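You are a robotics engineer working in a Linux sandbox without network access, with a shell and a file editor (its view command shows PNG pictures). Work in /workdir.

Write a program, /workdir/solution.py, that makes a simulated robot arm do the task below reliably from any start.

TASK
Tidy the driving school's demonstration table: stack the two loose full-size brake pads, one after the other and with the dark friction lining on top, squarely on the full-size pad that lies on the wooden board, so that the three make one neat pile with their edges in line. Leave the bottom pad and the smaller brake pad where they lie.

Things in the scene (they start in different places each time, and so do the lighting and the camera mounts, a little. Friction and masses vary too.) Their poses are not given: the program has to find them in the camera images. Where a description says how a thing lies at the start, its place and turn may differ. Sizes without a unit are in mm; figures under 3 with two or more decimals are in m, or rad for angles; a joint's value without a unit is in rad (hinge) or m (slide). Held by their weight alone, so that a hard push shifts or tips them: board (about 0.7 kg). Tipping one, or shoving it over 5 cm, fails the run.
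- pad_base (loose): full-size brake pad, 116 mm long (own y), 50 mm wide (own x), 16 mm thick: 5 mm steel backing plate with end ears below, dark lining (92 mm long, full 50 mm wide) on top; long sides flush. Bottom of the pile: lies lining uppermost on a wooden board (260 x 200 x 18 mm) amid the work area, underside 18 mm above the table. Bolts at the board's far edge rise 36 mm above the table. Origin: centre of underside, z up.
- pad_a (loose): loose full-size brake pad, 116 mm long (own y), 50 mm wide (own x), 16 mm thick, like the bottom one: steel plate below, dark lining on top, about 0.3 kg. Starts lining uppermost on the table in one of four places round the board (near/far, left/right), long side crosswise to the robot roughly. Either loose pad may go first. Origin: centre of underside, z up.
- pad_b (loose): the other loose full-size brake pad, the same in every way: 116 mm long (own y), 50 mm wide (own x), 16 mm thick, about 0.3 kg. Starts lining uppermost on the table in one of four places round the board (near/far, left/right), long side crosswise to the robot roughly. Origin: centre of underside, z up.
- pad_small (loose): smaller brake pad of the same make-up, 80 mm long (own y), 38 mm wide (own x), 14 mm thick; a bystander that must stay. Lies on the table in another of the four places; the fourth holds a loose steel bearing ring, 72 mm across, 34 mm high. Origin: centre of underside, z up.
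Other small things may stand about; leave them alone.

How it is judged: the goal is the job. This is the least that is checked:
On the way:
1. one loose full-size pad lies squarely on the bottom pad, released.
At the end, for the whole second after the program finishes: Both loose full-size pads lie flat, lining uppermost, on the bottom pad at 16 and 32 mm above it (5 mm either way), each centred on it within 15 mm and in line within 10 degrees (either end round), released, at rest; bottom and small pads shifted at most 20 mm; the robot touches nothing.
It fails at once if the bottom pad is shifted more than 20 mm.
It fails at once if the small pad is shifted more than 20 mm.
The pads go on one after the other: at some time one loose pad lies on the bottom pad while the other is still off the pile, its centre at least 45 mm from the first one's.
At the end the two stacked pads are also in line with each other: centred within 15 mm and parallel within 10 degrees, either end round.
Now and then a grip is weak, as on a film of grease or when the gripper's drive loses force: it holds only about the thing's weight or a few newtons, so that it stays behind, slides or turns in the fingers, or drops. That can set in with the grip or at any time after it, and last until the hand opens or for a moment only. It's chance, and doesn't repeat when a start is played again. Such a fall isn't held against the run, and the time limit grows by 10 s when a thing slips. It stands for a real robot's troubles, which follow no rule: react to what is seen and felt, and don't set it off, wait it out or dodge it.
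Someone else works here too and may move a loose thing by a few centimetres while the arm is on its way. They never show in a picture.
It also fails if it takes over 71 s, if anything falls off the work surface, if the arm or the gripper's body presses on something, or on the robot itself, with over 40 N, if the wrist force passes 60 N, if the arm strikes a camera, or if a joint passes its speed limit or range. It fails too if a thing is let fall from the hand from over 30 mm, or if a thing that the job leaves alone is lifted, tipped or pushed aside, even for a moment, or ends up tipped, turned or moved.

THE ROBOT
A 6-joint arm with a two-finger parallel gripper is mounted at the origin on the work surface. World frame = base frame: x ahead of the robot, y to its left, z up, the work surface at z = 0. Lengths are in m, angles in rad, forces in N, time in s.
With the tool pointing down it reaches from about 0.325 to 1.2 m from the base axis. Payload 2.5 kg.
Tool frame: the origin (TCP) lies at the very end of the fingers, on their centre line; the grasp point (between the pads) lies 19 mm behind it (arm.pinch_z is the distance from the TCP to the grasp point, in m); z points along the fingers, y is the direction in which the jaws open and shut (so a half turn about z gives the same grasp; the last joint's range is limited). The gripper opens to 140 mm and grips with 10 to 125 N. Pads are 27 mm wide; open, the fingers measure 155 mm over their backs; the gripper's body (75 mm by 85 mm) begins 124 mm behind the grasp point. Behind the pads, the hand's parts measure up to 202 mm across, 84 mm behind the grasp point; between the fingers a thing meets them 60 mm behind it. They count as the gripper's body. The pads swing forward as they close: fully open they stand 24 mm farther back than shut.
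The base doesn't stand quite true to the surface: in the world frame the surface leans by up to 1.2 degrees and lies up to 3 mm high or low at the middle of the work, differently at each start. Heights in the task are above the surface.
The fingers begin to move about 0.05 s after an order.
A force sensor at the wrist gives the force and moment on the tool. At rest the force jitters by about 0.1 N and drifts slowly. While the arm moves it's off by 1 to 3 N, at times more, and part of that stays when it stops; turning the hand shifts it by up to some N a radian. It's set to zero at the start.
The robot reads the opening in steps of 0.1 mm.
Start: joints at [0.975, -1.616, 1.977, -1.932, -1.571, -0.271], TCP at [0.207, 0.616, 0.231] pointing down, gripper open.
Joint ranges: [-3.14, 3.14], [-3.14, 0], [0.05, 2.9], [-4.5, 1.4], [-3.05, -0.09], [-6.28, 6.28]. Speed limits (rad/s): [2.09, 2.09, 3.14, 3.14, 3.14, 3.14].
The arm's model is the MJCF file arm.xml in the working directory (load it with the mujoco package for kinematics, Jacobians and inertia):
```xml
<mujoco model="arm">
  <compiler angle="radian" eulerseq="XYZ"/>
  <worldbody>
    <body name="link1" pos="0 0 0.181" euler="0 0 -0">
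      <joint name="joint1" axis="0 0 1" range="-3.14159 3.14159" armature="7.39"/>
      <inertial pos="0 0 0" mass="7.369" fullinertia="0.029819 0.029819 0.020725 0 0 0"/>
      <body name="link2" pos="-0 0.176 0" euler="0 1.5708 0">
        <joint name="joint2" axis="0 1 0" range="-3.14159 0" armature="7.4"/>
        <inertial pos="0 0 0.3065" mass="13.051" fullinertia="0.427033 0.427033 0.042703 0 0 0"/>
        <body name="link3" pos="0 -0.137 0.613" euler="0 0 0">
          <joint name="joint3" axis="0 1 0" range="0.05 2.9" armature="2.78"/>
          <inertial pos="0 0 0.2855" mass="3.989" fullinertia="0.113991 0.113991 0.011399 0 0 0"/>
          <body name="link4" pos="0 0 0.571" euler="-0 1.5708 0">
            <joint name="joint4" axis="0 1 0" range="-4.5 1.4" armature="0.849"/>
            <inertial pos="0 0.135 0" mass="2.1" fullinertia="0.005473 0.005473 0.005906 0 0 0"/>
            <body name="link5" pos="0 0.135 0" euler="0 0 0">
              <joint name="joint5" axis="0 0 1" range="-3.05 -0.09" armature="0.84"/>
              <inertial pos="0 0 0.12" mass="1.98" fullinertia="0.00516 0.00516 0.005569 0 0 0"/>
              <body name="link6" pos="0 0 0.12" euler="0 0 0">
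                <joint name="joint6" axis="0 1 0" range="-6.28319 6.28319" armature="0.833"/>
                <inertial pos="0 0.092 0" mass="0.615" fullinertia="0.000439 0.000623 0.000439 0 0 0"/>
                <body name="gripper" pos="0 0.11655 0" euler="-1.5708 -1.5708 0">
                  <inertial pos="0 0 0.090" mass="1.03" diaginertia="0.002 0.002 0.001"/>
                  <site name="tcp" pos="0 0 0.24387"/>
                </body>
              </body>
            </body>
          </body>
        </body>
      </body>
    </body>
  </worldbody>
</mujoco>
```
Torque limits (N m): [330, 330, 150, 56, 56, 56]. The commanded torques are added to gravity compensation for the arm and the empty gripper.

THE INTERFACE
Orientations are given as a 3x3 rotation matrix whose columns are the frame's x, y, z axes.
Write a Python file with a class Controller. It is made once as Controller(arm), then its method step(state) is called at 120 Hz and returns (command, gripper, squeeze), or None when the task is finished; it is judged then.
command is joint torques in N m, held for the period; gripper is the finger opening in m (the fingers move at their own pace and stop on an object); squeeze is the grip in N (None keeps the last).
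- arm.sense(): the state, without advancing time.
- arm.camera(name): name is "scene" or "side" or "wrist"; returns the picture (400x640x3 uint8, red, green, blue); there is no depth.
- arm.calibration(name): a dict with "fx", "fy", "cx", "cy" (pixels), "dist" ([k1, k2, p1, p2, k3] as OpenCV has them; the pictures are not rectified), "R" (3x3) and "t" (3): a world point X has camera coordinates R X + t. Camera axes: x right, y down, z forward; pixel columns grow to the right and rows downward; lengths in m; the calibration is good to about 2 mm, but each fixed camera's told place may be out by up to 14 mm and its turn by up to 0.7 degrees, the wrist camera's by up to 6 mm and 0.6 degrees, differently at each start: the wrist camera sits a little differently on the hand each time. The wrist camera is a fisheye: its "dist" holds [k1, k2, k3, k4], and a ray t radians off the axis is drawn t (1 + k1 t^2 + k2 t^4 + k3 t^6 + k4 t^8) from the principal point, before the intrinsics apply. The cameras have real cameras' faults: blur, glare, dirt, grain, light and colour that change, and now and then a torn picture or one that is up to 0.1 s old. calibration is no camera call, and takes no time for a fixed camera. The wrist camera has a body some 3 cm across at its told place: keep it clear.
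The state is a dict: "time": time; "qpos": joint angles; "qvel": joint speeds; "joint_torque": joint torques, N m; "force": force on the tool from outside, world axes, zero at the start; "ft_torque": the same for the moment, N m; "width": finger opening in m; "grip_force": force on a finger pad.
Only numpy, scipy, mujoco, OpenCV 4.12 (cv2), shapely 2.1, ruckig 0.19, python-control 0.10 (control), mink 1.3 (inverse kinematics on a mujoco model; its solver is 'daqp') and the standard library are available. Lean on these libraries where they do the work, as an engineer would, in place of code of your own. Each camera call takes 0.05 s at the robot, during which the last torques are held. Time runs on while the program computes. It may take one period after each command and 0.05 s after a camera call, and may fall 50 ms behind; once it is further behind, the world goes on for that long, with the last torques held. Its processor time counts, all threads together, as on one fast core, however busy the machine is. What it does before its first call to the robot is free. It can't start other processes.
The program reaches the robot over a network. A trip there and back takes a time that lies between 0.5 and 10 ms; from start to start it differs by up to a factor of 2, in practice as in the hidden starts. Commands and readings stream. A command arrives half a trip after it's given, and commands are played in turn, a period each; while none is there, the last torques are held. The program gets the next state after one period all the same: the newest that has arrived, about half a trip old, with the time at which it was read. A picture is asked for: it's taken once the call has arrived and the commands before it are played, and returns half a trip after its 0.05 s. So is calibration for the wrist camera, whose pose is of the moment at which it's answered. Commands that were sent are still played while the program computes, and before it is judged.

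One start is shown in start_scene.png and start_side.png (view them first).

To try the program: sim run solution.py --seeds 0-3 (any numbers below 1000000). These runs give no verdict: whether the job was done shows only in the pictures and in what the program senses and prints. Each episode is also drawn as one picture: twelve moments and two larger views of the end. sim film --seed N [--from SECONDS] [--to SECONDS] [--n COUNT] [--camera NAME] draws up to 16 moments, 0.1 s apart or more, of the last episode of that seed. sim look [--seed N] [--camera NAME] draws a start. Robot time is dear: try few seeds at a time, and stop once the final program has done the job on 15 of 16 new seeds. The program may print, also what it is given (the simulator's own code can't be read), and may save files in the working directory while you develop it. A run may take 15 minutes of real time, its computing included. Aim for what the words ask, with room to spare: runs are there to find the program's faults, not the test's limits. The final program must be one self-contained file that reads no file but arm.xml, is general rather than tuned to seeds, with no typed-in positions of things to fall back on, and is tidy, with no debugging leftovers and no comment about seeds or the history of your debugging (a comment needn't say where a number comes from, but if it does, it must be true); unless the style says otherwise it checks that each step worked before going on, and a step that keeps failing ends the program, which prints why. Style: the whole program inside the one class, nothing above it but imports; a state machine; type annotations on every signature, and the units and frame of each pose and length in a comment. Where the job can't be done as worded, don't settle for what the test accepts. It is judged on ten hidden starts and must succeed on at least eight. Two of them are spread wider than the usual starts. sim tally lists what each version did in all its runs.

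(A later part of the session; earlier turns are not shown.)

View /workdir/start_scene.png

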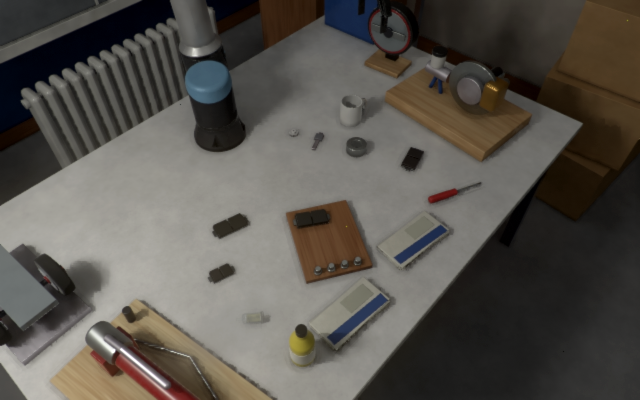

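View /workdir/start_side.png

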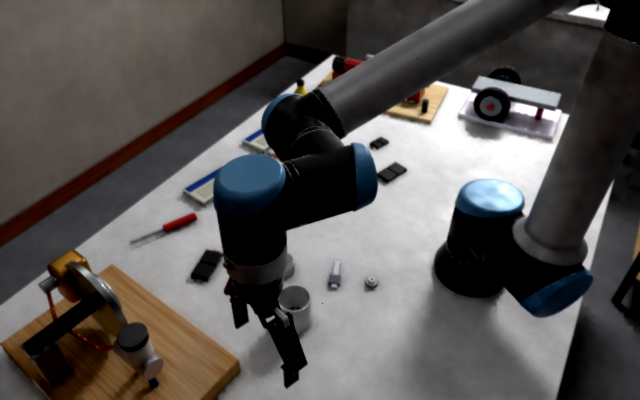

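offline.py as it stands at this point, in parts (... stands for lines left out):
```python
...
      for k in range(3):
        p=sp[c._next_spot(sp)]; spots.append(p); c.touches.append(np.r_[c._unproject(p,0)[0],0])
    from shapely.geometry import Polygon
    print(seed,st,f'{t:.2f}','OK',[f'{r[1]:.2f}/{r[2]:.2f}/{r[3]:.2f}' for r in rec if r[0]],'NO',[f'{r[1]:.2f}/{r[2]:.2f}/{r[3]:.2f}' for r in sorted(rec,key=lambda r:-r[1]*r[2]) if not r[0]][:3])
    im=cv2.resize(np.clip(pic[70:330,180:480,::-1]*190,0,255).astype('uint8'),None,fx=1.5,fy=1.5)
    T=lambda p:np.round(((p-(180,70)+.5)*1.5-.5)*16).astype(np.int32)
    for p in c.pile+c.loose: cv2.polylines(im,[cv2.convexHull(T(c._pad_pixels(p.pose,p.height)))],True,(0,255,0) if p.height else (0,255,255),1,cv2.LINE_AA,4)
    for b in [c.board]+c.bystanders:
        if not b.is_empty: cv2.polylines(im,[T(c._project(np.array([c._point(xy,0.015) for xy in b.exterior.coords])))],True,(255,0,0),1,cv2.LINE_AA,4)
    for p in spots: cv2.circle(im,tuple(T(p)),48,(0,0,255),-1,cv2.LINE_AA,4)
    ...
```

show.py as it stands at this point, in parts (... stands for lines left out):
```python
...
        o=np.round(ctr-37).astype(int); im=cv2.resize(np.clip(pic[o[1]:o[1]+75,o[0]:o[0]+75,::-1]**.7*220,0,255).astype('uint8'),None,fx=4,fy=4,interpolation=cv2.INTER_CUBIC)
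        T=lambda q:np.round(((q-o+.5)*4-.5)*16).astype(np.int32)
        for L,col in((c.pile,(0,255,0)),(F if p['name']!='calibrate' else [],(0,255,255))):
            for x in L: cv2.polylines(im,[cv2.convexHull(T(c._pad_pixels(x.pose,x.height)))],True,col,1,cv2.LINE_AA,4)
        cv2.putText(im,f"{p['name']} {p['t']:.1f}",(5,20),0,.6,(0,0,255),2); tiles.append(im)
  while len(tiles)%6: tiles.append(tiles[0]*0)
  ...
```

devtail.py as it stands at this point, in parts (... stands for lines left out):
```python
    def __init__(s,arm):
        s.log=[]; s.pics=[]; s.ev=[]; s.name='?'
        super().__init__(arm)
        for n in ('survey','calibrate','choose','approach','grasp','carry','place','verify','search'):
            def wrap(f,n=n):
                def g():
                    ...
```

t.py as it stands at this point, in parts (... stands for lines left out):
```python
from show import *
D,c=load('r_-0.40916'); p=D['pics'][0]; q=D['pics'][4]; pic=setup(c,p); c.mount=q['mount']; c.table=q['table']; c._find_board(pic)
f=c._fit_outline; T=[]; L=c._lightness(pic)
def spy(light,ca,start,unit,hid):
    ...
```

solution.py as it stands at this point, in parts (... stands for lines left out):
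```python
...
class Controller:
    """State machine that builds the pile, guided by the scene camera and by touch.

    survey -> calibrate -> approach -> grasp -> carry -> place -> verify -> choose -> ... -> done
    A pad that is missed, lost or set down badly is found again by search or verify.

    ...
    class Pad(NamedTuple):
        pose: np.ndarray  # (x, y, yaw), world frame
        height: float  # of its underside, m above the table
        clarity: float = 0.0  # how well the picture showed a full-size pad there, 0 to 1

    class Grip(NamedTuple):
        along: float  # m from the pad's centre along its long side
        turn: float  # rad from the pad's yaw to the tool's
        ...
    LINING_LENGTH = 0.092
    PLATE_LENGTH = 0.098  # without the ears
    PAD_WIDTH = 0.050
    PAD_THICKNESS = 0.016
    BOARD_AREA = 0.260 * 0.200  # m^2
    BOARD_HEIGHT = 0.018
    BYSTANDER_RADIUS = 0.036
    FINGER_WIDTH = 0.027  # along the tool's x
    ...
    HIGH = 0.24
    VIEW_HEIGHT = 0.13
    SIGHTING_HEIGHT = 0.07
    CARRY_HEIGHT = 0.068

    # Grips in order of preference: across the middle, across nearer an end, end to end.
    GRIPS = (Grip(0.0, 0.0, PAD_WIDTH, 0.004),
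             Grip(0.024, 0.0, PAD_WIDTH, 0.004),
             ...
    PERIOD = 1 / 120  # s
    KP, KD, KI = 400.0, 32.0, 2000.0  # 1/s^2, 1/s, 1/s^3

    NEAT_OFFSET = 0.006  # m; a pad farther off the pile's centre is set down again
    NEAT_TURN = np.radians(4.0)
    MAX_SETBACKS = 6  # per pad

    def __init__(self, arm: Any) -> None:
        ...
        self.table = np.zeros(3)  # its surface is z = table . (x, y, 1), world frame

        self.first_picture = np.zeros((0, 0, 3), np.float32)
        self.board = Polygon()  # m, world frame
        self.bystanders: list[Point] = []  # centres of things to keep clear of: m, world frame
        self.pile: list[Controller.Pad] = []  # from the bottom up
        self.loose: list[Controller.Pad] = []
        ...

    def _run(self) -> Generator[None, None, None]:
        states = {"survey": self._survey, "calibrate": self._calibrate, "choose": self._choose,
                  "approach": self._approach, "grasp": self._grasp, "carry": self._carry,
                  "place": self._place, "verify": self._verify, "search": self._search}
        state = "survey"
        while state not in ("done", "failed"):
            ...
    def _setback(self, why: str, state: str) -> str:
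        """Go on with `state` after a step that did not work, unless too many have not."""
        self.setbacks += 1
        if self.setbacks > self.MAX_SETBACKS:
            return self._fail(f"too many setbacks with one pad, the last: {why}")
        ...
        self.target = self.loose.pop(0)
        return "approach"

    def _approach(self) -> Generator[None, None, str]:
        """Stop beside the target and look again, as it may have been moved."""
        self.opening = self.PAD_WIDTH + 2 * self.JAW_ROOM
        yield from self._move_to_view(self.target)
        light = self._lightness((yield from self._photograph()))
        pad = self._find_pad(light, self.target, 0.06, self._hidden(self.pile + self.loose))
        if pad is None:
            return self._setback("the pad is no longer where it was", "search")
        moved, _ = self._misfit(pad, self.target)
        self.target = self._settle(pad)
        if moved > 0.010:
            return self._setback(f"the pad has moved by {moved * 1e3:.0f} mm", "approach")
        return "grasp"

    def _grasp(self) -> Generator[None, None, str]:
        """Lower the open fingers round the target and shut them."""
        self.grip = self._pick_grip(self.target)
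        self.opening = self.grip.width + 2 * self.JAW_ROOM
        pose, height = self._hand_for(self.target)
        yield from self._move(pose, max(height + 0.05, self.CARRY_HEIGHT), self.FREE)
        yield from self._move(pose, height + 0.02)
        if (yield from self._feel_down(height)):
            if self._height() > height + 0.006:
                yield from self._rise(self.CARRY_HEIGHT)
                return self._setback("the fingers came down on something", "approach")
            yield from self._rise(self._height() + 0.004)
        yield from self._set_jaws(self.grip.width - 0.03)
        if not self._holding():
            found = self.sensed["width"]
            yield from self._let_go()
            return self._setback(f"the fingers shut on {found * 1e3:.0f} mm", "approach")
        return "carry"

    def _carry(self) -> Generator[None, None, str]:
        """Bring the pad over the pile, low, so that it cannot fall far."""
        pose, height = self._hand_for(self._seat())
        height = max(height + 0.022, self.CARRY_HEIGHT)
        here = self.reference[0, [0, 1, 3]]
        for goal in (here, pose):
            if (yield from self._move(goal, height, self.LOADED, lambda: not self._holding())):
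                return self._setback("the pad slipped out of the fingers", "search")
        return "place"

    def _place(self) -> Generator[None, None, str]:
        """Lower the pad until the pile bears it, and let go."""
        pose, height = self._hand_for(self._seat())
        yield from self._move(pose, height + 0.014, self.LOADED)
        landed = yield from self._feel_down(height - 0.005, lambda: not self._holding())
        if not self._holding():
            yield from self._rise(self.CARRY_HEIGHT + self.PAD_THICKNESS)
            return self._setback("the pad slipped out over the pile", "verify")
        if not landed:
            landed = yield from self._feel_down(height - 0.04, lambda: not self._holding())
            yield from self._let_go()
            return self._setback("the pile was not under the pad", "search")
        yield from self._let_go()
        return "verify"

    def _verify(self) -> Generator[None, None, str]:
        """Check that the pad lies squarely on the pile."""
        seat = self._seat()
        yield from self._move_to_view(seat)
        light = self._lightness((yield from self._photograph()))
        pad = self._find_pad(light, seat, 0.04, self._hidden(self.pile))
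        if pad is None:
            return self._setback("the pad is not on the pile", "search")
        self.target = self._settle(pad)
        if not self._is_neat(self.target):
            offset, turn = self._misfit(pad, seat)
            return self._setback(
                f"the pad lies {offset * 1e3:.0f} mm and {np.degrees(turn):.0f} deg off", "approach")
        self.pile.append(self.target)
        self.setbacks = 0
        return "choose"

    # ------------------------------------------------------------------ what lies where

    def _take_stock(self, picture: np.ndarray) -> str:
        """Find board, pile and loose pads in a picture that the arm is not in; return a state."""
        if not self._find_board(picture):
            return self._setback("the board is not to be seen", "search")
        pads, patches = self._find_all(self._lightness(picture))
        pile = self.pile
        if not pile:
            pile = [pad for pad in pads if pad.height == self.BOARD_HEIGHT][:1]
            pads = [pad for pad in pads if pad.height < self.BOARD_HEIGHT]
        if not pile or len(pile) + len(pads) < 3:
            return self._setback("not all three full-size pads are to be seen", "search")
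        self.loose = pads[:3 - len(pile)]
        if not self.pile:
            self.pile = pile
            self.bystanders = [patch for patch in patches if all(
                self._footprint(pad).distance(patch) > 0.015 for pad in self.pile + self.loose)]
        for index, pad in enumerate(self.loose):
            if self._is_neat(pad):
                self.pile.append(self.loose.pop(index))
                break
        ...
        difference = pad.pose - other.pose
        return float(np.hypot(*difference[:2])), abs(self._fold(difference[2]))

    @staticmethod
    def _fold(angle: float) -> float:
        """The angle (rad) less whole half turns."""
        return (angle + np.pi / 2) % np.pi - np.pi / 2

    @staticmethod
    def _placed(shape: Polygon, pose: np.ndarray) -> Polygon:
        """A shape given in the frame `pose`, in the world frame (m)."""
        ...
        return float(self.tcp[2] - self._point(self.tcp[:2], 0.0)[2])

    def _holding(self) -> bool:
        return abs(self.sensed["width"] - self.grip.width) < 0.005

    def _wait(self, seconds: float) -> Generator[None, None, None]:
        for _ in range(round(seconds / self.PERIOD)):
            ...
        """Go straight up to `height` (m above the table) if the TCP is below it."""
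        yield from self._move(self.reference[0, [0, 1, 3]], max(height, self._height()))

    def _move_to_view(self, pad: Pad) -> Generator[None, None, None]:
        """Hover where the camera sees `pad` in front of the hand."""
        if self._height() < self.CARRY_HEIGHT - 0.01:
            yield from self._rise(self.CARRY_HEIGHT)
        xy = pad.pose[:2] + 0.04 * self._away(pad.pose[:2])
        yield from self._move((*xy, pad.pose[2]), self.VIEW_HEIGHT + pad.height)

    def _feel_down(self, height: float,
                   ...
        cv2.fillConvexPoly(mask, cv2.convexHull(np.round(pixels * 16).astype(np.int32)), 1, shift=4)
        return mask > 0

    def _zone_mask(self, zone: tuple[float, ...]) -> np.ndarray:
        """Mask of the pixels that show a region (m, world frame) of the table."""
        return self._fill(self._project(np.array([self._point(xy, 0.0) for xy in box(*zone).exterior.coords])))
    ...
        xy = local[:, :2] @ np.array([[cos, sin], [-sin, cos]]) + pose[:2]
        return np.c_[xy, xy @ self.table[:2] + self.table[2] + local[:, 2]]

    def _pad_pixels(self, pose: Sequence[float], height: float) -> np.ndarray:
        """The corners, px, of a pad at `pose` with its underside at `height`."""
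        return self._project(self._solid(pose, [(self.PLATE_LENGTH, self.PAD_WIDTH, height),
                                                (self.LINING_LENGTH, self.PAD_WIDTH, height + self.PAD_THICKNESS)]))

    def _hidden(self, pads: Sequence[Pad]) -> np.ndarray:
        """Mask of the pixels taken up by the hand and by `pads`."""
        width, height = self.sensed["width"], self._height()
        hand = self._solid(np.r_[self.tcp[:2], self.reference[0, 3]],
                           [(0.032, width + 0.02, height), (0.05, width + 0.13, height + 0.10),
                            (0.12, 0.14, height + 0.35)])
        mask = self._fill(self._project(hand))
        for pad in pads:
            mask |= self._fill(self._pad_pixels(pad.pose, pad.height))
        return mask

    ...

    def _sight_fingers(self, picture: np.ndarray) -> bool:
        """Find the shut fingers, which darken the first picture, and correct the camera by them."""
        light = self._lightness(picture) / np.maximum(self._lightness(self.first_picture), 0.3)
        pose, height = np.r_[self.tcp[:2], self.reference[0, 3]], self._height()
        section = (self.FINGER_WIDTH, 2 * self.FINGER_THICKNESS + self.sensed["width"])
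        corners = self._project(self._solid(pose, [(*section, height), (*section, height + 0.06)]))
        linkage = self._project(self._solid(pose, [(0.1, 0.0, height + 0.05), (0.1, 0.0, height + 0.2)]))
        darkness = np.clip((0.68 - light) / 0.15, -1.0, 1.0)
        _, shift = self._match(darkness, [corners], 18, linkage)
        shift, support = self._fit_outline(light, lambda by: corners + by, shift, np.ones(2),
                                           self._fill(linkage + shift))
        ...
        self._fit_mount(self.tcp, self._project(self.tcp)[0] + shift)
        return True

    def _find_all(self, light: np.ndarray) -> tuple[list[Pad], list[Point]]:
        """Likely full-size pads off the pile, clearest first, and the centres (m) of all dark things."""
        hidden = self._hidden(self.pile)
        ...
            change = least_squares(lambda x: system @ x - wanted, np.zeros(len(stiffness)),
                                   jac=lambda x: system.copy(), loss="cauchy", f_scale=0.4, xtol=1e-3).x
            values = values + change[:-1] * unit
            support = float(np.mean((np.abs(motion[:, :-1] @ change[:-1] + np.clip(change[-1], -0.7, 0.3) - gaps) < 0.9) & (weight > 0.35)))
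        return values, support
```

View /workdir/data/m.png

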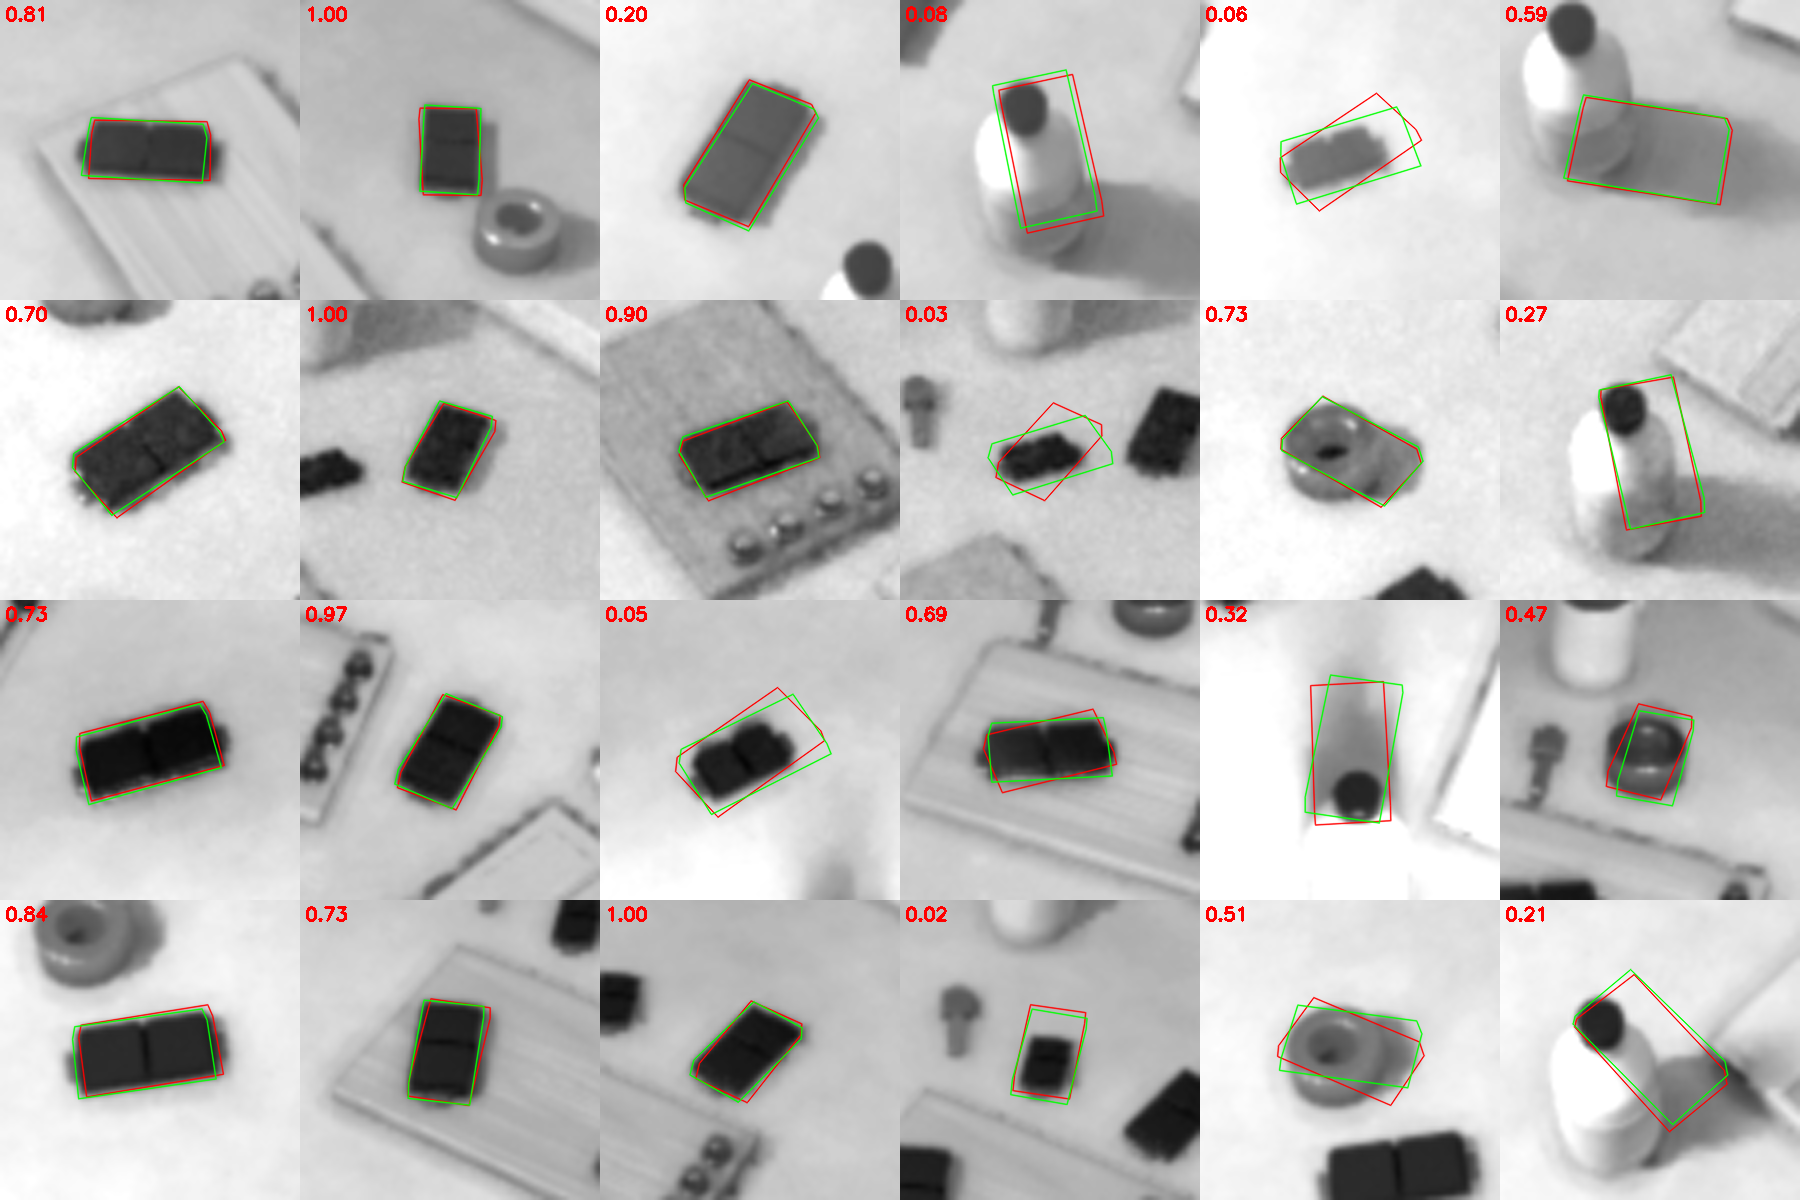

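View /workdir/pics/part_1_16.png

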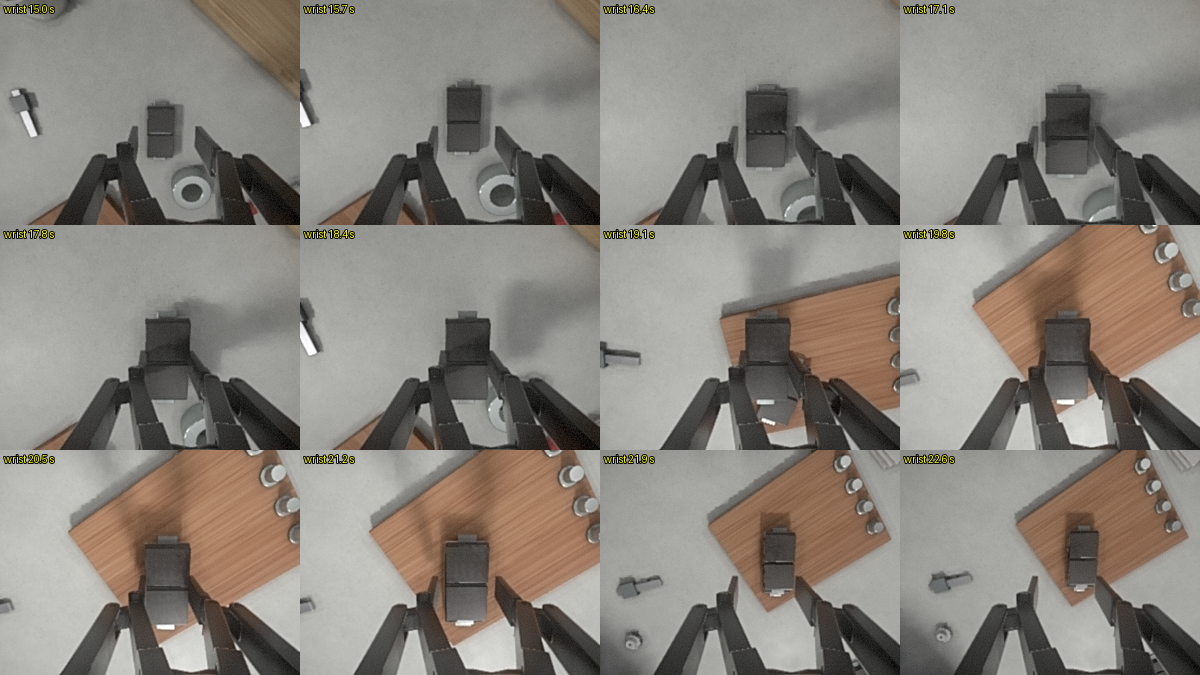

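```bash
cd /workdir; python - <<'E'
s=open('solution.py').read()
def rep(a,b):
    global s
    assert s.count(a)==1,(s.count(a),a); s=s.replace(a,b)
def sec(a,b,new):
    global s
    i=s.index(a); j=s.index(b,i); s=s[:i]+new+s[j:]
rep("        clarity: float = 0.0  # how well the picture showed a full-size pad there, 0 to 1\n","        clarity: float = 0.0  # how well the picture showed a full-size pad there\n        layers: int = 1  # more for a pile taken as one solid\n")
rep("    PAD_THICKNESS = 0.016\n","    PAD_THICKNESS = 0.016\n    EARS = (0.116, 0.024, 0.005)  # length over both, width, thickness\n")
rep("""    NEAT_OFFSET = 0.006  # m; a pad farther off the pile's centre is set down again
    NEAT_TURN = np.radians(4.0)""","""    NEAT_OFFSET = 0.007  # m; a pad farther off the pile's centre is set down again
    NEAT_TURN = np.radians(4.5)""")
rep("        self.board = Polygon()  # m, world frame\n","        self.clutter = np.zeros((400, 640), bool)  # mask of the dark things that are not full-size pads\n        self.board = Polygon()  # m, world frame\n")
rep('''"carry": self._carry,
                  "place"''','''"carry": self._carry,
                  "aim": self._aim, "place"''')
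rep("carry -> place","carry -> aim -> place")
sec("    def _approach(","    # ------------------------------------------------------------------ what lies",'''    def _approach(self) -> Generator[None, None, str]:
        """Stop beside the target and look again, as it may have been moved."""
        self.opening = self.PAD_WIDTH + 2 * self.JAW_ROOM
        yield from self._move_to_view(self.target)
        light = self._lightness((yield from self._photograph()))
        pad = self._find_pad(light, self.target, 0.06, self._hidden(self.pile + self.loose))
        if pad is None:
            return self._setback("the pad is not where it was expected", "search")
        moved, _ = self._misfit(pad, self.target)
        self.target = self._settle(pad)
        if self._is_neat(self.target):
            return "verify"
        if moved > 0.030:  # far enough for the hand to hide part of it
            return self._setback(f"the pad has moved by {moved * 1e3:.0f} mm", "approach")
        return "grasp"

    def _grasp(self) -> Generator[None, None, str]:
        """Lower the open fingers round the target and shut them."""
        self.grip = self._pick_grip(self.target)
        self.opening = self.grip.width + 2 * self.JAW_ROOM
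        pose, height = self._hand_for(self.target)
        yield from self._move(pose, max(height + 0.04, self.CARRY_HEIGHT))
        yield from self._move(pose, max(height + 0.02, self.CLUTTER_HEIGHT))
        if (yield from self._feel_down(height)):
            if self._height() > height + 0.006:
                yield from self._rise(self.CARRY_HEIGHT)
                return self._setback("the fingers came down on something", "approach")
            yield from self._rise(self._height() + 0.004)
        yield from self._set_jaws(self.grip.width - 0.03)
        if not self._holding():
            found = self.sensed["width"]
            yield from self._let_go()
            return self._setback(f"the fingers shut on {found * 1e3:.0f} mm", "approach")
        return "carry"

    def _carry(self) -> Generator[None, None, str]:
        """Bring the pad over the pile, low, so that it cannot fall far."""
        pose, height = self._hand_for(self._seat())
        for goal in (self.reference[0, [0, 1, 3]], pose):
            if (yield from self._move(goal, max(height + 0.024, self.CARRY_HEIGHT), self.LOADED, self._lost)):
                return (yield from self._after_slip())
        return "aim"

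    def _aim(self) -> Generator[None, None, str]:
        """Check that the pile is still under the hand; if not, step back and find it."""
        known = self.pile[0]._replace(layers=len(self.pile))
        for stepped_back in (False, True):
            light = self._lightness((yield from self._photograph()))
            if self._lost():
                return (yield from self._after_slip())
            seen = self._find_pad(light, known, 0.06 if stepped_back else 0.03, self._hidden([self._held()]))
            if seen is not None and self._misfit(seen, known)[0] < self.NEAT_OFFSET:
                return "carry" if stepped_back and (yield from self._return_to_pile()) else "place"
            if not stepped_back:
                yield from self._move_to_view(known, self.LOADED)
        return "place"

    def _place(self) -> Generator[None, None, str]:
        """Lower the pad until the pile bears it, and let go."""
        pose, height = self._hand_for(self._seat())
        if self._height() > height + 0.05:
            yield from self._move(pose, height + 0.03, self.LOADED)
        yield from self._move(pose, height + 0.015, self.LOADED)
        yield from self._feel_down(height - 0.008, self._lost)
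        if self._lost():
            return (yield from self._after_slip())
        yield from self._let_go()
        return "verify"

    def _verify(self) -> Generator[None, None, str]:
        """Check that the pad lies squarely on the pile."""
        seat = self._seat()
        yield from self._move_to_view(seat)
        light = self._lightness((yield from self._photograph()))
        pad = self._find_pad(light, seat, 0.04, self._hidden(self.pile))
        if pad is None:
            return self._setback("the pad is not on the pile", "search")
        self.target = self._settle(pad)
        if not self._is_neat(self.target):
            offset, turn = self._misfit(pad, seat)
            return self._setback(f"the pad lies {offset * 1e3:.0f} mm and {np.degrees(turn):.0f} deg off", "grasp")
        self.pile.append(self.target)
        self.setbacks = 0
        return "choose"

    def _after_slip(self) -> Generator[None, None, str]:
        """Expect the lost pad below the hand, and draw the hand clear."""
        self.target = self._settle(self._held()._replace(height=self.BOARD_HEIGHT))
        yield from self._rise(self.CARRY_HEIGHT + self.PAD_THICKNESS)
        return self._setback("the pad slipped out of the fingers", "approach")

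''')
sec("    def _aim(","    def _place(",'''    def _aim(self) -> Generator[None, None, str]:
        """Check that the pile is still under the hand; if in doubt, step back for a full view."""
        known = self.pile[0]._replace(layers=len(self.pile))
        light = self._lightness((yield from self._photograph()))
        seen = self._find_pad(light, known, 0.03, self._hidden([self._held()]))
        if self._lost():
            return (yield from self._after_slip())
        if seen is not None and self._misfit(seen, known)[0] < self.NEAT_OFFSET:
            return "place"
        yield from self._move_to_view(known, self.LOADED)
        light = self._lightness((yield from self._photograph()))
        seen = self._find_pad(light, known, 0.06, self._hidden([self._held()]))
        if self._lost():
            return (yield from self._after_slip())
        if seen is None:
            return self._setback("the pile is not to be seen", "aim")
        if self._misfit(seen, known)[0] > self.NEAT_OFFSET / 2:
            self.pile = [pad._replace(pose=seen.pose) for pad in self.pile]
        pose, height = self._hand_for(self._seat())
        if (yield from self._move(pose, height + 0.03, self.LOADED, self._lost)):
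            return (yield from self._after_slip())
        return "place"

''')
rep('''        if self._height() > height + 0.05:
            yield from self._move(pose, height + 0.03, self.LOADED)
''','')
rep("    CARRY_HEIGHT = 0.068\n","    CARRY_HEIGHT = 0.068\n    CLUTTER_HEIGHT = 0.036  # of the ring and the bolts; below it the hand only feels its way\n")
rep('''        pads, patches = self._find_all(self._lightness(picture))
''','''        light = self._lightness(picture)
        surround = cv2.morphologyEx(cv2.blur(light, (3, 3)), cv2.MORPH_CLOSE, np.ones((35, 35), np.uint8))
        darkness = 1 - light / np.maximum(surround, 0.1)
        pads, patches = self._find_all(light, darkness)
''')
rep('''                self._footprint(pad).distance(patch) > 0.015 for pad in self.pile + self.loose)]
''','''                self._footprint(pad).distance(patch) > 0.015 for pad in self.pile + self.loose)]
            self.clutter = (darkness > 0.25) & ~self._grow(self._hidden(self.pile + self.loose), 6)
''')
rep('''        return abs(self.sensed["width"] - self.grip.width) < 0.005
''','''        return -0.007 < self.sensed["width"] - self.grip.width < 0.004  # the fingers give a little

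    def _lost(self) -> bool:
        return self.sensed["width"] - self.grip.width <= -0.007

    def _held(self) -> Pad:
        """Where the pad in the hand should be."""
        yaw = self.reference[0, 3] - self.grip.turn
        xy = self.tcp[:2] - self.grip.along * np.array([np.cos(yaw), np.sin(yaw)])
        return self.Pad(np.r_[xy, yaw], self._height() - self.grip.tips)
''')
rep("    def _move_to_view(self, pad: Pad) ->","    def _move_to_view(self, pad: Pad, pace: tuple[float, float] = FREE) ->")
rep("        yield from self._move((*xy, pad.pose[2]), self.VIEW_HEIGHT + pad.height)","        yield from self._move((*xy, pad.pose[2]), self.VIEW_HEIGHT + pad.height, pace)")
sec("    def _pad_pixels(","    def _hidden(",'''    def _pad_pixels(self, pad: Pad) -> np.ndarray:
        """The corners, px, of a pad without its ears."""
        top = pad.height + pad.layers * self.PAD_THICKNESS
        return self._project(self._solid(pad.pose, [(self.PLATE_LENGTH, self.PAD_WIDTH, pad.height),
                                                    (self.LINING_LENGTH, self.PAD_WIDTH, top)]))

    def _ear_pixels(self, pad: Pad) -> np.ndarray:
        """The corners, px, of a pad's ears, which may look dark or bright."""
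        length, width, thickness = self.EARS
        top = pad.height + (pad.layers - 1) * self.PAD_THICKNESS + thickness
        return self._project(self._solid(pad.pose, [(length, width, pad.height), (length, width, top)]))

''')
rep('"""Mask of the pixels taken up by the hand and by `pads`."""','"""Mask of the pixels taken up by the hand, the clutter and `pads`."""')
rep('''        mask = self._fill(self._project(hand))
        for pad in pads:
            mask |= self._fill(self._pad_pixels(pad.pose, pad.height))''','''        mask = self._fill(self._project(hand)) | self.clutter
        for pad in pads:
            mask |= self._fill(self._pad_pixels(pad)) | self._fill(self._ear_pixels(pad))''')
rep("    def _zone_mask(",'''    @staticmethod
    def _grow(mask: np.ndarray, by: int) -> np.ndarray:
        """The mask widened by so many px."""
        return cv2.dilate(mask.astype(np.uint8), np.ones((2 * by + 1, 2 * by + 1), np.uint8)) > 0

    def _zone_mask(''')
rep("self._match(darkness, [corners], 18, linkage)","self._match(darkness, [(corners, linkage)], 18)")
sec("    def _find_all(","    @staticmethod\n    def _fit_outline",'''    def _find_all(self, light: np.ndarray, darkness: np.ndarray) -> tuple[list[Pad], list[Point]]:
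        """Likely full-size pads off the pile, clearest first, and the centres (m) of all dark things."""
        hidden = self._hidden(self.pile)
        dark = cv2.GaussianBlur(darkness * ~hidden, (0, 0), 4.5)
        peaks = (dark == cv2.dilate(dark, np.ones((13, 13), np.uint8))) & (dark > 0.14)
        pixels = np.argwhere(peaks & self._zone_mask(self.SEARCH_ZONE))
        pads, patches = [], []
        for row, column in sorted(pixels, key=lambda pixel: -dark[tuple(pixel)])[:14]:
            if hidden[row, column]:
                continue
            xy = self._unproject(np.array([column, row]), self.PAD_THICKNESS / 2)[0]
            if dark[row, column] > 0.3:
                patches.append(Point(xy))
            pad = self._find_pad(light, self._settle(self.Pad(np.r_[xy, 0.0], 0.0)), 0.03, hidden)
            if pad is not None:
                pads.append(self._settle(pad))
                hidden |= self._fill(self._pad_pixels(pad)) | self._fill(self._ear_pixels(pad))
        return sorted(pads, key=lambda pad: -pad.clarity), patches

    def _find_pad(self, light: np.ndarray, guess: Pad, radius: float, hidden: np.ndarray) -> Optional[Pad]:
        """The full-size pad at any yaw within `radius` (m) of `guess`, or None."""
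        def at(pose: np.ndarray) -> Controller.Pad:
            return guess._replace(pose=pose)

        middle = guess.height + guess.layers * self.PAD_THICKNESS / 2
        reach = self._project(self._solid(guess.pose, [(2 * radius, 2 * radius, middle)]))
        around = self._project(self._solid(guess.pose, [(0.16, 0.16, middle)]))
        black = np.percentile(light[self._fill(reach)], 8)
        white = np.percentile(light[self._fill(around)], 75)
        shade = (light - black) / max(white - black, 0.1)  # 0 on a pad, 1 beside it

        turned = [at(guess.pose + (0.0, 0.0, turn)) for turn in np.radians(np.arange(-90, 90, 6))]
        index, shift = self._match(np.clip((0.35 - shade) / 0.2, -1.0, 1.0) * ~hidden,
                                   [(self._pad_pixels(pad), self._ear_pixels(pad)) for pad in turned],
                                   round(np.ptp(reach, axis=0).mean() / 2.4))
        centre = self._project(self._point(guess.pose[:2], middle))[0] + shift
        pad = at(np.r_[self._unproject(centre, middle)[0], turned[index].pose[2]])
        for _ in range(2):
            ears = self._fill(self._ear_pixels(pad)) & ~self._fill(self._pad_pixels(pad))
            pose, support = self._fit_outline(np.minimum(shade, 0.5), lambda pose: self._pad_pixels(at(pose)),
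                                              pad.pose, np.array([0.003, 0.003, 0.1]), hidden | ears)
            pad = at(pose)

        # A pad is evenly dark all over, and plainly lighter things lie all round it.
        shape = self._fill(self._pad_pixels(pad))
        inside = light[~self._grow(~shape, 1)]
        rim = light[self._grow(shape, 3) & ~self._grow(shape | ears | hidden, 1)]
        evidence = np.count_nonzero(shape & ~hidden & (shade < 0.5))
        self.last = (0, support, evidence)
        if evidence < 30 or len(rim) < 20:
            return None
        darker, lighter = np.percentile(inside, (20, 80))
        clarity = (np.percentile(rim, 25) - lighter) / (lighter - darker + 0.1) * (0.5 + support)
        self.last = (clarity, support, evidence)
        return pad._replace(clarity=float(clarity)) if clarity > self.MIN_CLARITY else None

    def _match(self, darkness: np.ndarray, shapes: list[tuple[np.ndarray, np.ndarray]],
               radius: int) -> tuple[int, np.ndarray]:
        """Which shape, at which shift (px, up to `radius`), best covers a dark patch and no more.

        `darkness` runs from -1 to 1. A shape is the corners (px) of a dark convex body and those
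        of an adjoining part that may be of any shade.
        """
        corners = np.vstack([body for body, _ in shapes])
        origin = np.floor(corners.min(axis=0)).astype(int) - 4
        size = np.ceil(corners.max(axis=0)).astype(int) + 5 - origin
        window = cv2.getRectSubPix(darkness.astype(np.float32), (size + 2 * radius).tolist(),
                                   (origin + (size - 1) / 2).tolist())
        matches = []
        for body, adjoining in shapes:
            inside = self._fill(body - origin, size[::-1])
            rim = self._grow(inside, 2) & ~inside & ~self._fill(adjoining - origin, size[::-1])
            scores = cv2.matchTemplate(window, (inside - 0.5 * rim).astype(np.float32), cv2.TM_CCORR)
            matches.append(cv2.minMaxLoc(scores)[1::2])  # (best score, its place)
        best = int(np.argmax([score for score, _ in matches]))
        return best, np.array(matches[best][1], float) - radius

''')
rep("    MAX_SETBACKS","    MIN_CLARITY = 0.6\n    MAX_SETBACKS")
rep("np.clip(change[-1], -0.7, 0.3)","np.clip(change[-1], -0.8, 0.6)")
open('solution.py','w').write(s)
for f in ('offline.py','show.py'):
    t=open(f).read().replace("c._pad_pixels(p.pose,p.height)","c._pad_pixels(p)").replace("c._pad_pixels(x.pose,x.height)","c._pad_pixels(x)").replace("[c.board]+c.bystanders","[c.board]+[b.buffer(.036) for b in c.bystanders]").replace("{r[1]:.2f}/{r[2]:.2f}/{r[3]:.2f}","{r[1]:.1f}/{r[2]:.2f}").replace("if not r[0]][:3]","if not r[0]][:1]").replace("for r in rec if r[0]]","for r in sorted(rec,key=lambda r:-r[1]) if r[0]]")
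    open(f,'w').write(t)
t=open('devtail.py').read().replace("'carry','place'","'carry','aim','place'").replace("found=[]","found=[],clutter=s.clutter,grip=tuple(s.grip)"); open('devtail.py','w').write(t)
E
python offline.py | tr -d "',"
cat > t.py <<'E'
from show import *
D,c=load('r_-0.40916'); p=D['pics'][0]; q=D['pics'][4]; pic=setup(c,p); c.mount=q['mount']; c.table=q['table']; c._take_stock(pic); print(c.pile,c.loose); base=c.pile
for p in D['pics']:
    if p['name']=='verify':
        pic=setup(c,p); c.pile=base; r=c._find_pad(c._lightness(pic),c._seat(),.04,c._hidden(c.pile)); print(p['t'],c.last,r and (r.pose-base[0].pose).round(4))
E
python t.py
```

```text
0 choose 1.34 OK [7.2/0.98 7.0/1.00 5.3/1.00] NO [0.1/0.58]
1 choose 1.16 OK [6.2/1.00 5.3/0.98 5.1/0.98] NO [0.3/0.06]
2 choose 1.06 OK [7.3/1.00 5.9/1.00 5.5/0.92 0.9/0.68] NO [0.6/0.27]
3 choose 1.11 OK [6.3/1.00 5.6/0.93 3.9/0.83] NO [0.5/0.60]
4 choose 1.10 OK [8.0/0.95 6.6/0.95 3.3/0.94 1.1/0.79 0.7/0.52] NO [0.2/0.08]
5 choose 1.09 OK [5.8/0.82 5.3/1.00 4.0/0.95 2.0/0.74 1.0/0.77] NO [0.5/0.80]
6 choose 1.04 OK [6.3/1.00 5.6/0.98 4.7/1.00] NO [0.6/0.55]
7 choose 1.11 OK [10.2/0.98 8.4/1.00 6.1/0.97 1.4/0.48 0.7/0.51] NO [0.1/0.04]
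8 choose 1.16 OK [7.8/1.00 5.3/0.96 5.2/1.00 0.9/0.60 0.7/0.58] NO [0.3/0.41]
9 choose 0.97 OK [7.7/1.00 7.2/0.87 5.8/0.98 1.2/0.83 0.9/0.67] NO [0.5/0.53]
10 choose 0.98 OK [8.6/1.00 7.5/1.00 5.4/0.92] NO [0.1/0.43]
11 choose 0.83 OK [9.3/0.97 6.8/1.00 5.1/1.00 1.1/0.73 1.0/0.60 0.8/0.35] NO [0.3/0.53]
12 choose 1.02 OK [5.5/1.00 4.9/0.96 4.5/0.94] NO [0.6/0.59]
13 choose 0.99 OK [6.6/1.00 6.0/0.89 5.2/0.98 1.4/0.70 0.7/0.55] NO [0.5/0.51]
14 choose 0.99 OK [6.1/0.92 5.6/1.00 4.3/0.97 1.0/0.83 0.9/0.67] NO [0.2/0.55]
15 choose 1.25 OK [6.5/0.92 5.9/1.00 5.9/1.00 1.1/0.70 0.8/0.52 0.7/0.65] NO [0.4/0.39]
16 choose 0.93 OK [5.0/1.00 3.4/0.96 2.6/0.34 0.8/0.74 0.8/0.61] NO [0.3/0.12]
17 choose 0.98 OK [5.8/0.98 5.6/0.98 5.3/1.00] NO [0.4/0.33]
18 choose 0.95 OK [8.2/1.00 4.4/0.98 3.3/0.96 1.7/0.58 1.2/0.78] NO [0.5/0.66]
19 choose 0.98 OK [6.6/0.98 6.1/1.00 4.0/1.00 0.8/0.70 0.7/0.58] NO [0.5/0.34]
20 choose 0.99 OK [5.9/0.99 4.4/0.96 4.0/0.98] NO [0.5/0.57]
21 choose 1.08 OK [9.3/0.97 6.6/0.94 4.7/0.97] NO [0.1/0.00]
22 choose 1.20 OK [6.3/1.00 4.8/1.00 4.3/1.00] NO [0.0/0.03]
23 choose 0.97 OK [7.8/1.00 7.4/1.00 6.0/0.98] NO [0.3/0.14]
24 choose 1.07 OK [9.4/1.00 5.0/0.95 4.6/0.94 1.0/0.51] NO [0.2/0.05]
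25 choose 1.26 OK [6.5/1.00 5.6/0.96 2.8/0.82 1.0/0.76 0.6/0.49] NO [0.5/0.71]
26 choose 1.23 OK [8.9/0.97 6.4/0.90 6.3/1.00 1.4/0.58 1.3/0.64 0.7/0.54] NO [0.6/0.25]
27 choose 1.37 OK [7.0/1.00 6.7/1.00 6.6/1.00] NO [0.4/0.72]
28 choose 1.34 OK [9.0/0.97 5.6/0.92 5.2/0.96] NO [0.6/0.72]
29 choose 1.32 OK [7.7/1.00 5.2/1.00 4.1/1.00 1.0/0.61 1.0/0.70 0.8/0.68] NO [0.2/0.44]
30 choose 1.37 OK [5.1/0.94 4.5/0.95 3.9/0.94 1.1/0.59 1.1/0.62 1.0/0.89 0.6/0.38] NO [0.5/0.23]
31 choose 1.29 OK [6.9/1.00 4.5/0.93 4.4/0.72 1.0/0.55 0.6/0.62] NO [0.3/0.26]
32 choose 1.27 OK [5.4/0.96 4.3/1.00 4.1/1.00 0.7/0.31] NO [0.6/0.38]
33 choose 1.38 OK [8.7/1.00 8.5/0.98 8.4/1.00] NO [0.1/0.09]
34 choose 1.33 OK [7.4/1.00 6.1/1.00 4.5/0.96] NO [0.6/0.62]
35 choose 1.17 OK [7.1/0.97 5.8/0.97 5.5/0.92 1.1/0.55 0.9/0.49 0.8/0.65 0.8/0.30 0.7/0.50 0.6/0.52] NO [0.1/0.00]
36 choose 1.18 OK [9.3/0.97 6.3/0.98 4.8/0.91] NO [0.5/0.54]
37 choose 0.93 OK [9.3/1.00 7.1/1.00 5.6/1.00] NO [0.1/0.71]
38 choose 0.96 OK [6.3/1.00 6.1/1.00 5.4/0.92 1.1/0.74 0.8/0.71 0.7/0.86] NO [0.5/0.63]
39 choose 1.08 OK [7.0/0.99 5.5/0.92 4.8/0.96 0.6/0.61] NO [0.4/0.08]
40 choose 1.34 OK [6.9/1.00 6.7/0.97 5.9/1.00] NO [0.3/0.24]
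41 choose 1.31 OK [9.0/1.00 7.7/0.97 5.0/0.98] NO [0.5/0.39]
42 choose 1.19 OK [6.4/0.98 5.3/0.94 5.1/0.94] NO [0.6/0.62]
43 choose 1.08 OK [8.4/0.96 5.9/0.91 5.1/1.00 0.9/0.59 0.9/0.54 0.8/0.59] NO [0.1/0.23]
44 choose 0.93 OK [4.2/1.00 4.2/1.00 3.6/0.90 0.9/0.60 0.8/0.65 0.8/0.49] NO [0.2/0.08]
45 choose 1.06 OK [7.0/1.00 6.4/1.00 5.3/1.00] NO [0.1/0.02]
46 choose 1.00 OK [7.9/1.00 7.9/1.00 5.8/0.98 0.9/0.49] NO [0.3/0.48]
47 choose 1.02 OK [8.2/1.00 7.6/1.00 6.5/1.00] NO [0.3/0.32]
48 choose 0.94 OK [5.6/0.98 4.0/0.93 3.9/0.98] NO [0.4/0.51]
49 choose 0.87 OK [5.8/1.00 4.5/0.79 4.3/1.00 0.8/0.36 0.6/0.48 0.6/0.43] NO [0.5/0.45]
50 choose 0.98 OK [6.9/1.00 6.7/0.94 5.1/0.98 1.0/0.61] NO [0.1/0.07]
51 choose 0.99 OK [6.8/1.00 6.2/1.00 1.0/0.81] NO [0.2/0.80]
52 choose 1.25 OK [6.0/0.96 5.5/0.98 4.3/0.95 1.0/0.92 0.9/0.85 0.7/0.48 0.7/0.62] NO [0.3/0.32]
53 choose 1.08 OK [5.4/1.00 5.2/0.94 4.5/0.90 0.8/0.55 0.6/0.51] NO [0.5/0.60]
54 choose 1.22 OK [7.9/1.00 4.6/0.87 3.6/0.93 0.7/0.55 0.7/0.52] NO [0.2/0.02]
55 choose 1.12 OK [5.3/1.00 4.9/0.95 3.3/0.93] NO [0.6/0.65]
56 choose 1.44 OK [7.8/1.00 4.0/1.00 4.0/0.96 1.1/0.65 1.0/0.43] NO [0.6/0.40]
57 choose 0.90 OK [8.2/1.00 6.5/1.00 3.7/0.87 1.0/0.58 0.7/0.57] NO [0.4/0.53]
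58 choose 0.95 OK [7.9/1.00 6.6/0.98 5.1/0.97 0.8/0.46 0.7/0.89] NO [0.6/0.53]
59 choose 1.22 OK [7.5/1.00 6.2/0.97 4.3/0.91 0.6/0.20] NO [0.4/0.56]
60 choose 1.00 OK [7.9/0.96 5.9/1.00 3.8/0.93] NO [0.4/0.57]
61 choose 0.96 OK [5.7/1.00 5.1/0.95 4.6/1.00] NO [0.3/0.79]
62 choose 1.01 OK [6.7/1.00 6.6/1.00 5.3/0.86 0.7/0.54] NO [0.4/0.48]
63 choose 0.93 OK [8.1/1.00 4.0/0.89 2.7/0.86] NO [0.3/0.51]
64 choose 1.00 OK [4.7/0.92 3.9/0.89 3.7/0.96 1.0/0.94 0.6/0.60] NO [0.3/0.18]
65 choose 0.93 OK [6.9/1.00 5.8/1.00 4.6/0.98] NO [0.3/0.26]
66 choose 0.87 OK [7.9/0.95 7.0/1.00 5.9/0.94 1.2/0.66 0.9/0.80 0.7/0.50] NO [0.2/0.45]
67 choose 0.88 OK [4.7/0.96 4.3/0.92 2.6/0.74 0.9/0.87] NO [0.3/0.84]
68 choose 0.94 OK [6.4/0.98 4.7/0.98 4.5/0.98] NO [0.6/0.41]
69 choose 1.17 OK [4.6/0.97 4.3/1.00 4.2/0.93 1.3/0.92 0.6/0.44] NO [0.4/0.67]
70 choose 0.91 OK [6.9/0.98 5.5/0.96 4.4/0.98] NO [0.0/0.61]
71 choose 0.96 OK [9.0/1.00 7.3/1.00 5.7/1.00 1.1/0.80] NO [0.6/0.57]
72 choose 0.98 OK [5.8/1.00 5.4/1.00 2.3/0.97] NO [0.4/0.51]
73 choose 1.15 OK [6.0/1.00 6.0/0.98 3.5/0.98] NO [0.5/0.39]
74 choose 1.06 OK [5.9/1.00 4.5/1.00 4.2/0.93 1.3/0.56 0.8/0.53] NO [0.5/0.40]
75 choose 0.92 OK [4.5/0.98 4.1/1.00 4.0/1.00] NO [0.4/0.88]
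76 choose 0.91 OK [6.6/0.97 4.9/1.00 4.9/0.98 1.2/0.46 1.1/0.69 1.1/0.91] NO [0.2/0.47]
77 choose 0.89 OK [7.2/1.00 5.2/1.00 4.3/0.88] NO [0.0/0.00]
78 choose 0.88 OK [8.1/1.00 5.6/0.86 4.8/0.98 1.3/0.76 0.9/0.56 0.7/0.53] NO [0.1/0.21]
79 choose 0.92 OK [7.3/1.00 6.6/1.00 6.3/0.94] NO [0.4/0.60]
[Pad(pose=array([0.50111427, 0.03252026, 0.59026286]), height=0.018, clarity=5.513771692344204, layers=1)] [Pad(pose=array([ 0.54160085,  0.32779703, -0.99316804]), height=0.0, clarity=4.060082027416043, layers=1), Pad(pose=array([ 0.60898545, -0.37301863, -1.32901576]), height=0.0, clarity=2.564825800702963, layers=1)]
22.5583 (np.float64(5.391821752563262), 0.9259259259259259, np.int64(86)) [ 0.0131  0.0017 -0.0027]
29.575 (np.float64(5.562290133927389), 0.9375, np.int64(123)) [0.0245 0.0055 0.0218]
36.6417 (np.float64(5.7475562782837955), 0.9629629629629629, np.int64(82)) [ 0.0109  0.0007 -0.0255]
50.1083 (np.float64(5.539848508059726), 0.9333333333333333, np.int64(97)) [0.0204 0.0024 0.0286]
57.125 (np.float64(5.533565587222526), 0.9259259259259259, np.int64(86)) [ 0.0129  0.0017 -0.0098]
64.1417 (np.float64(5.387114674496084), 0.967741935483871, np.int64(115)) [0.0238 0.005  0.0154]
```

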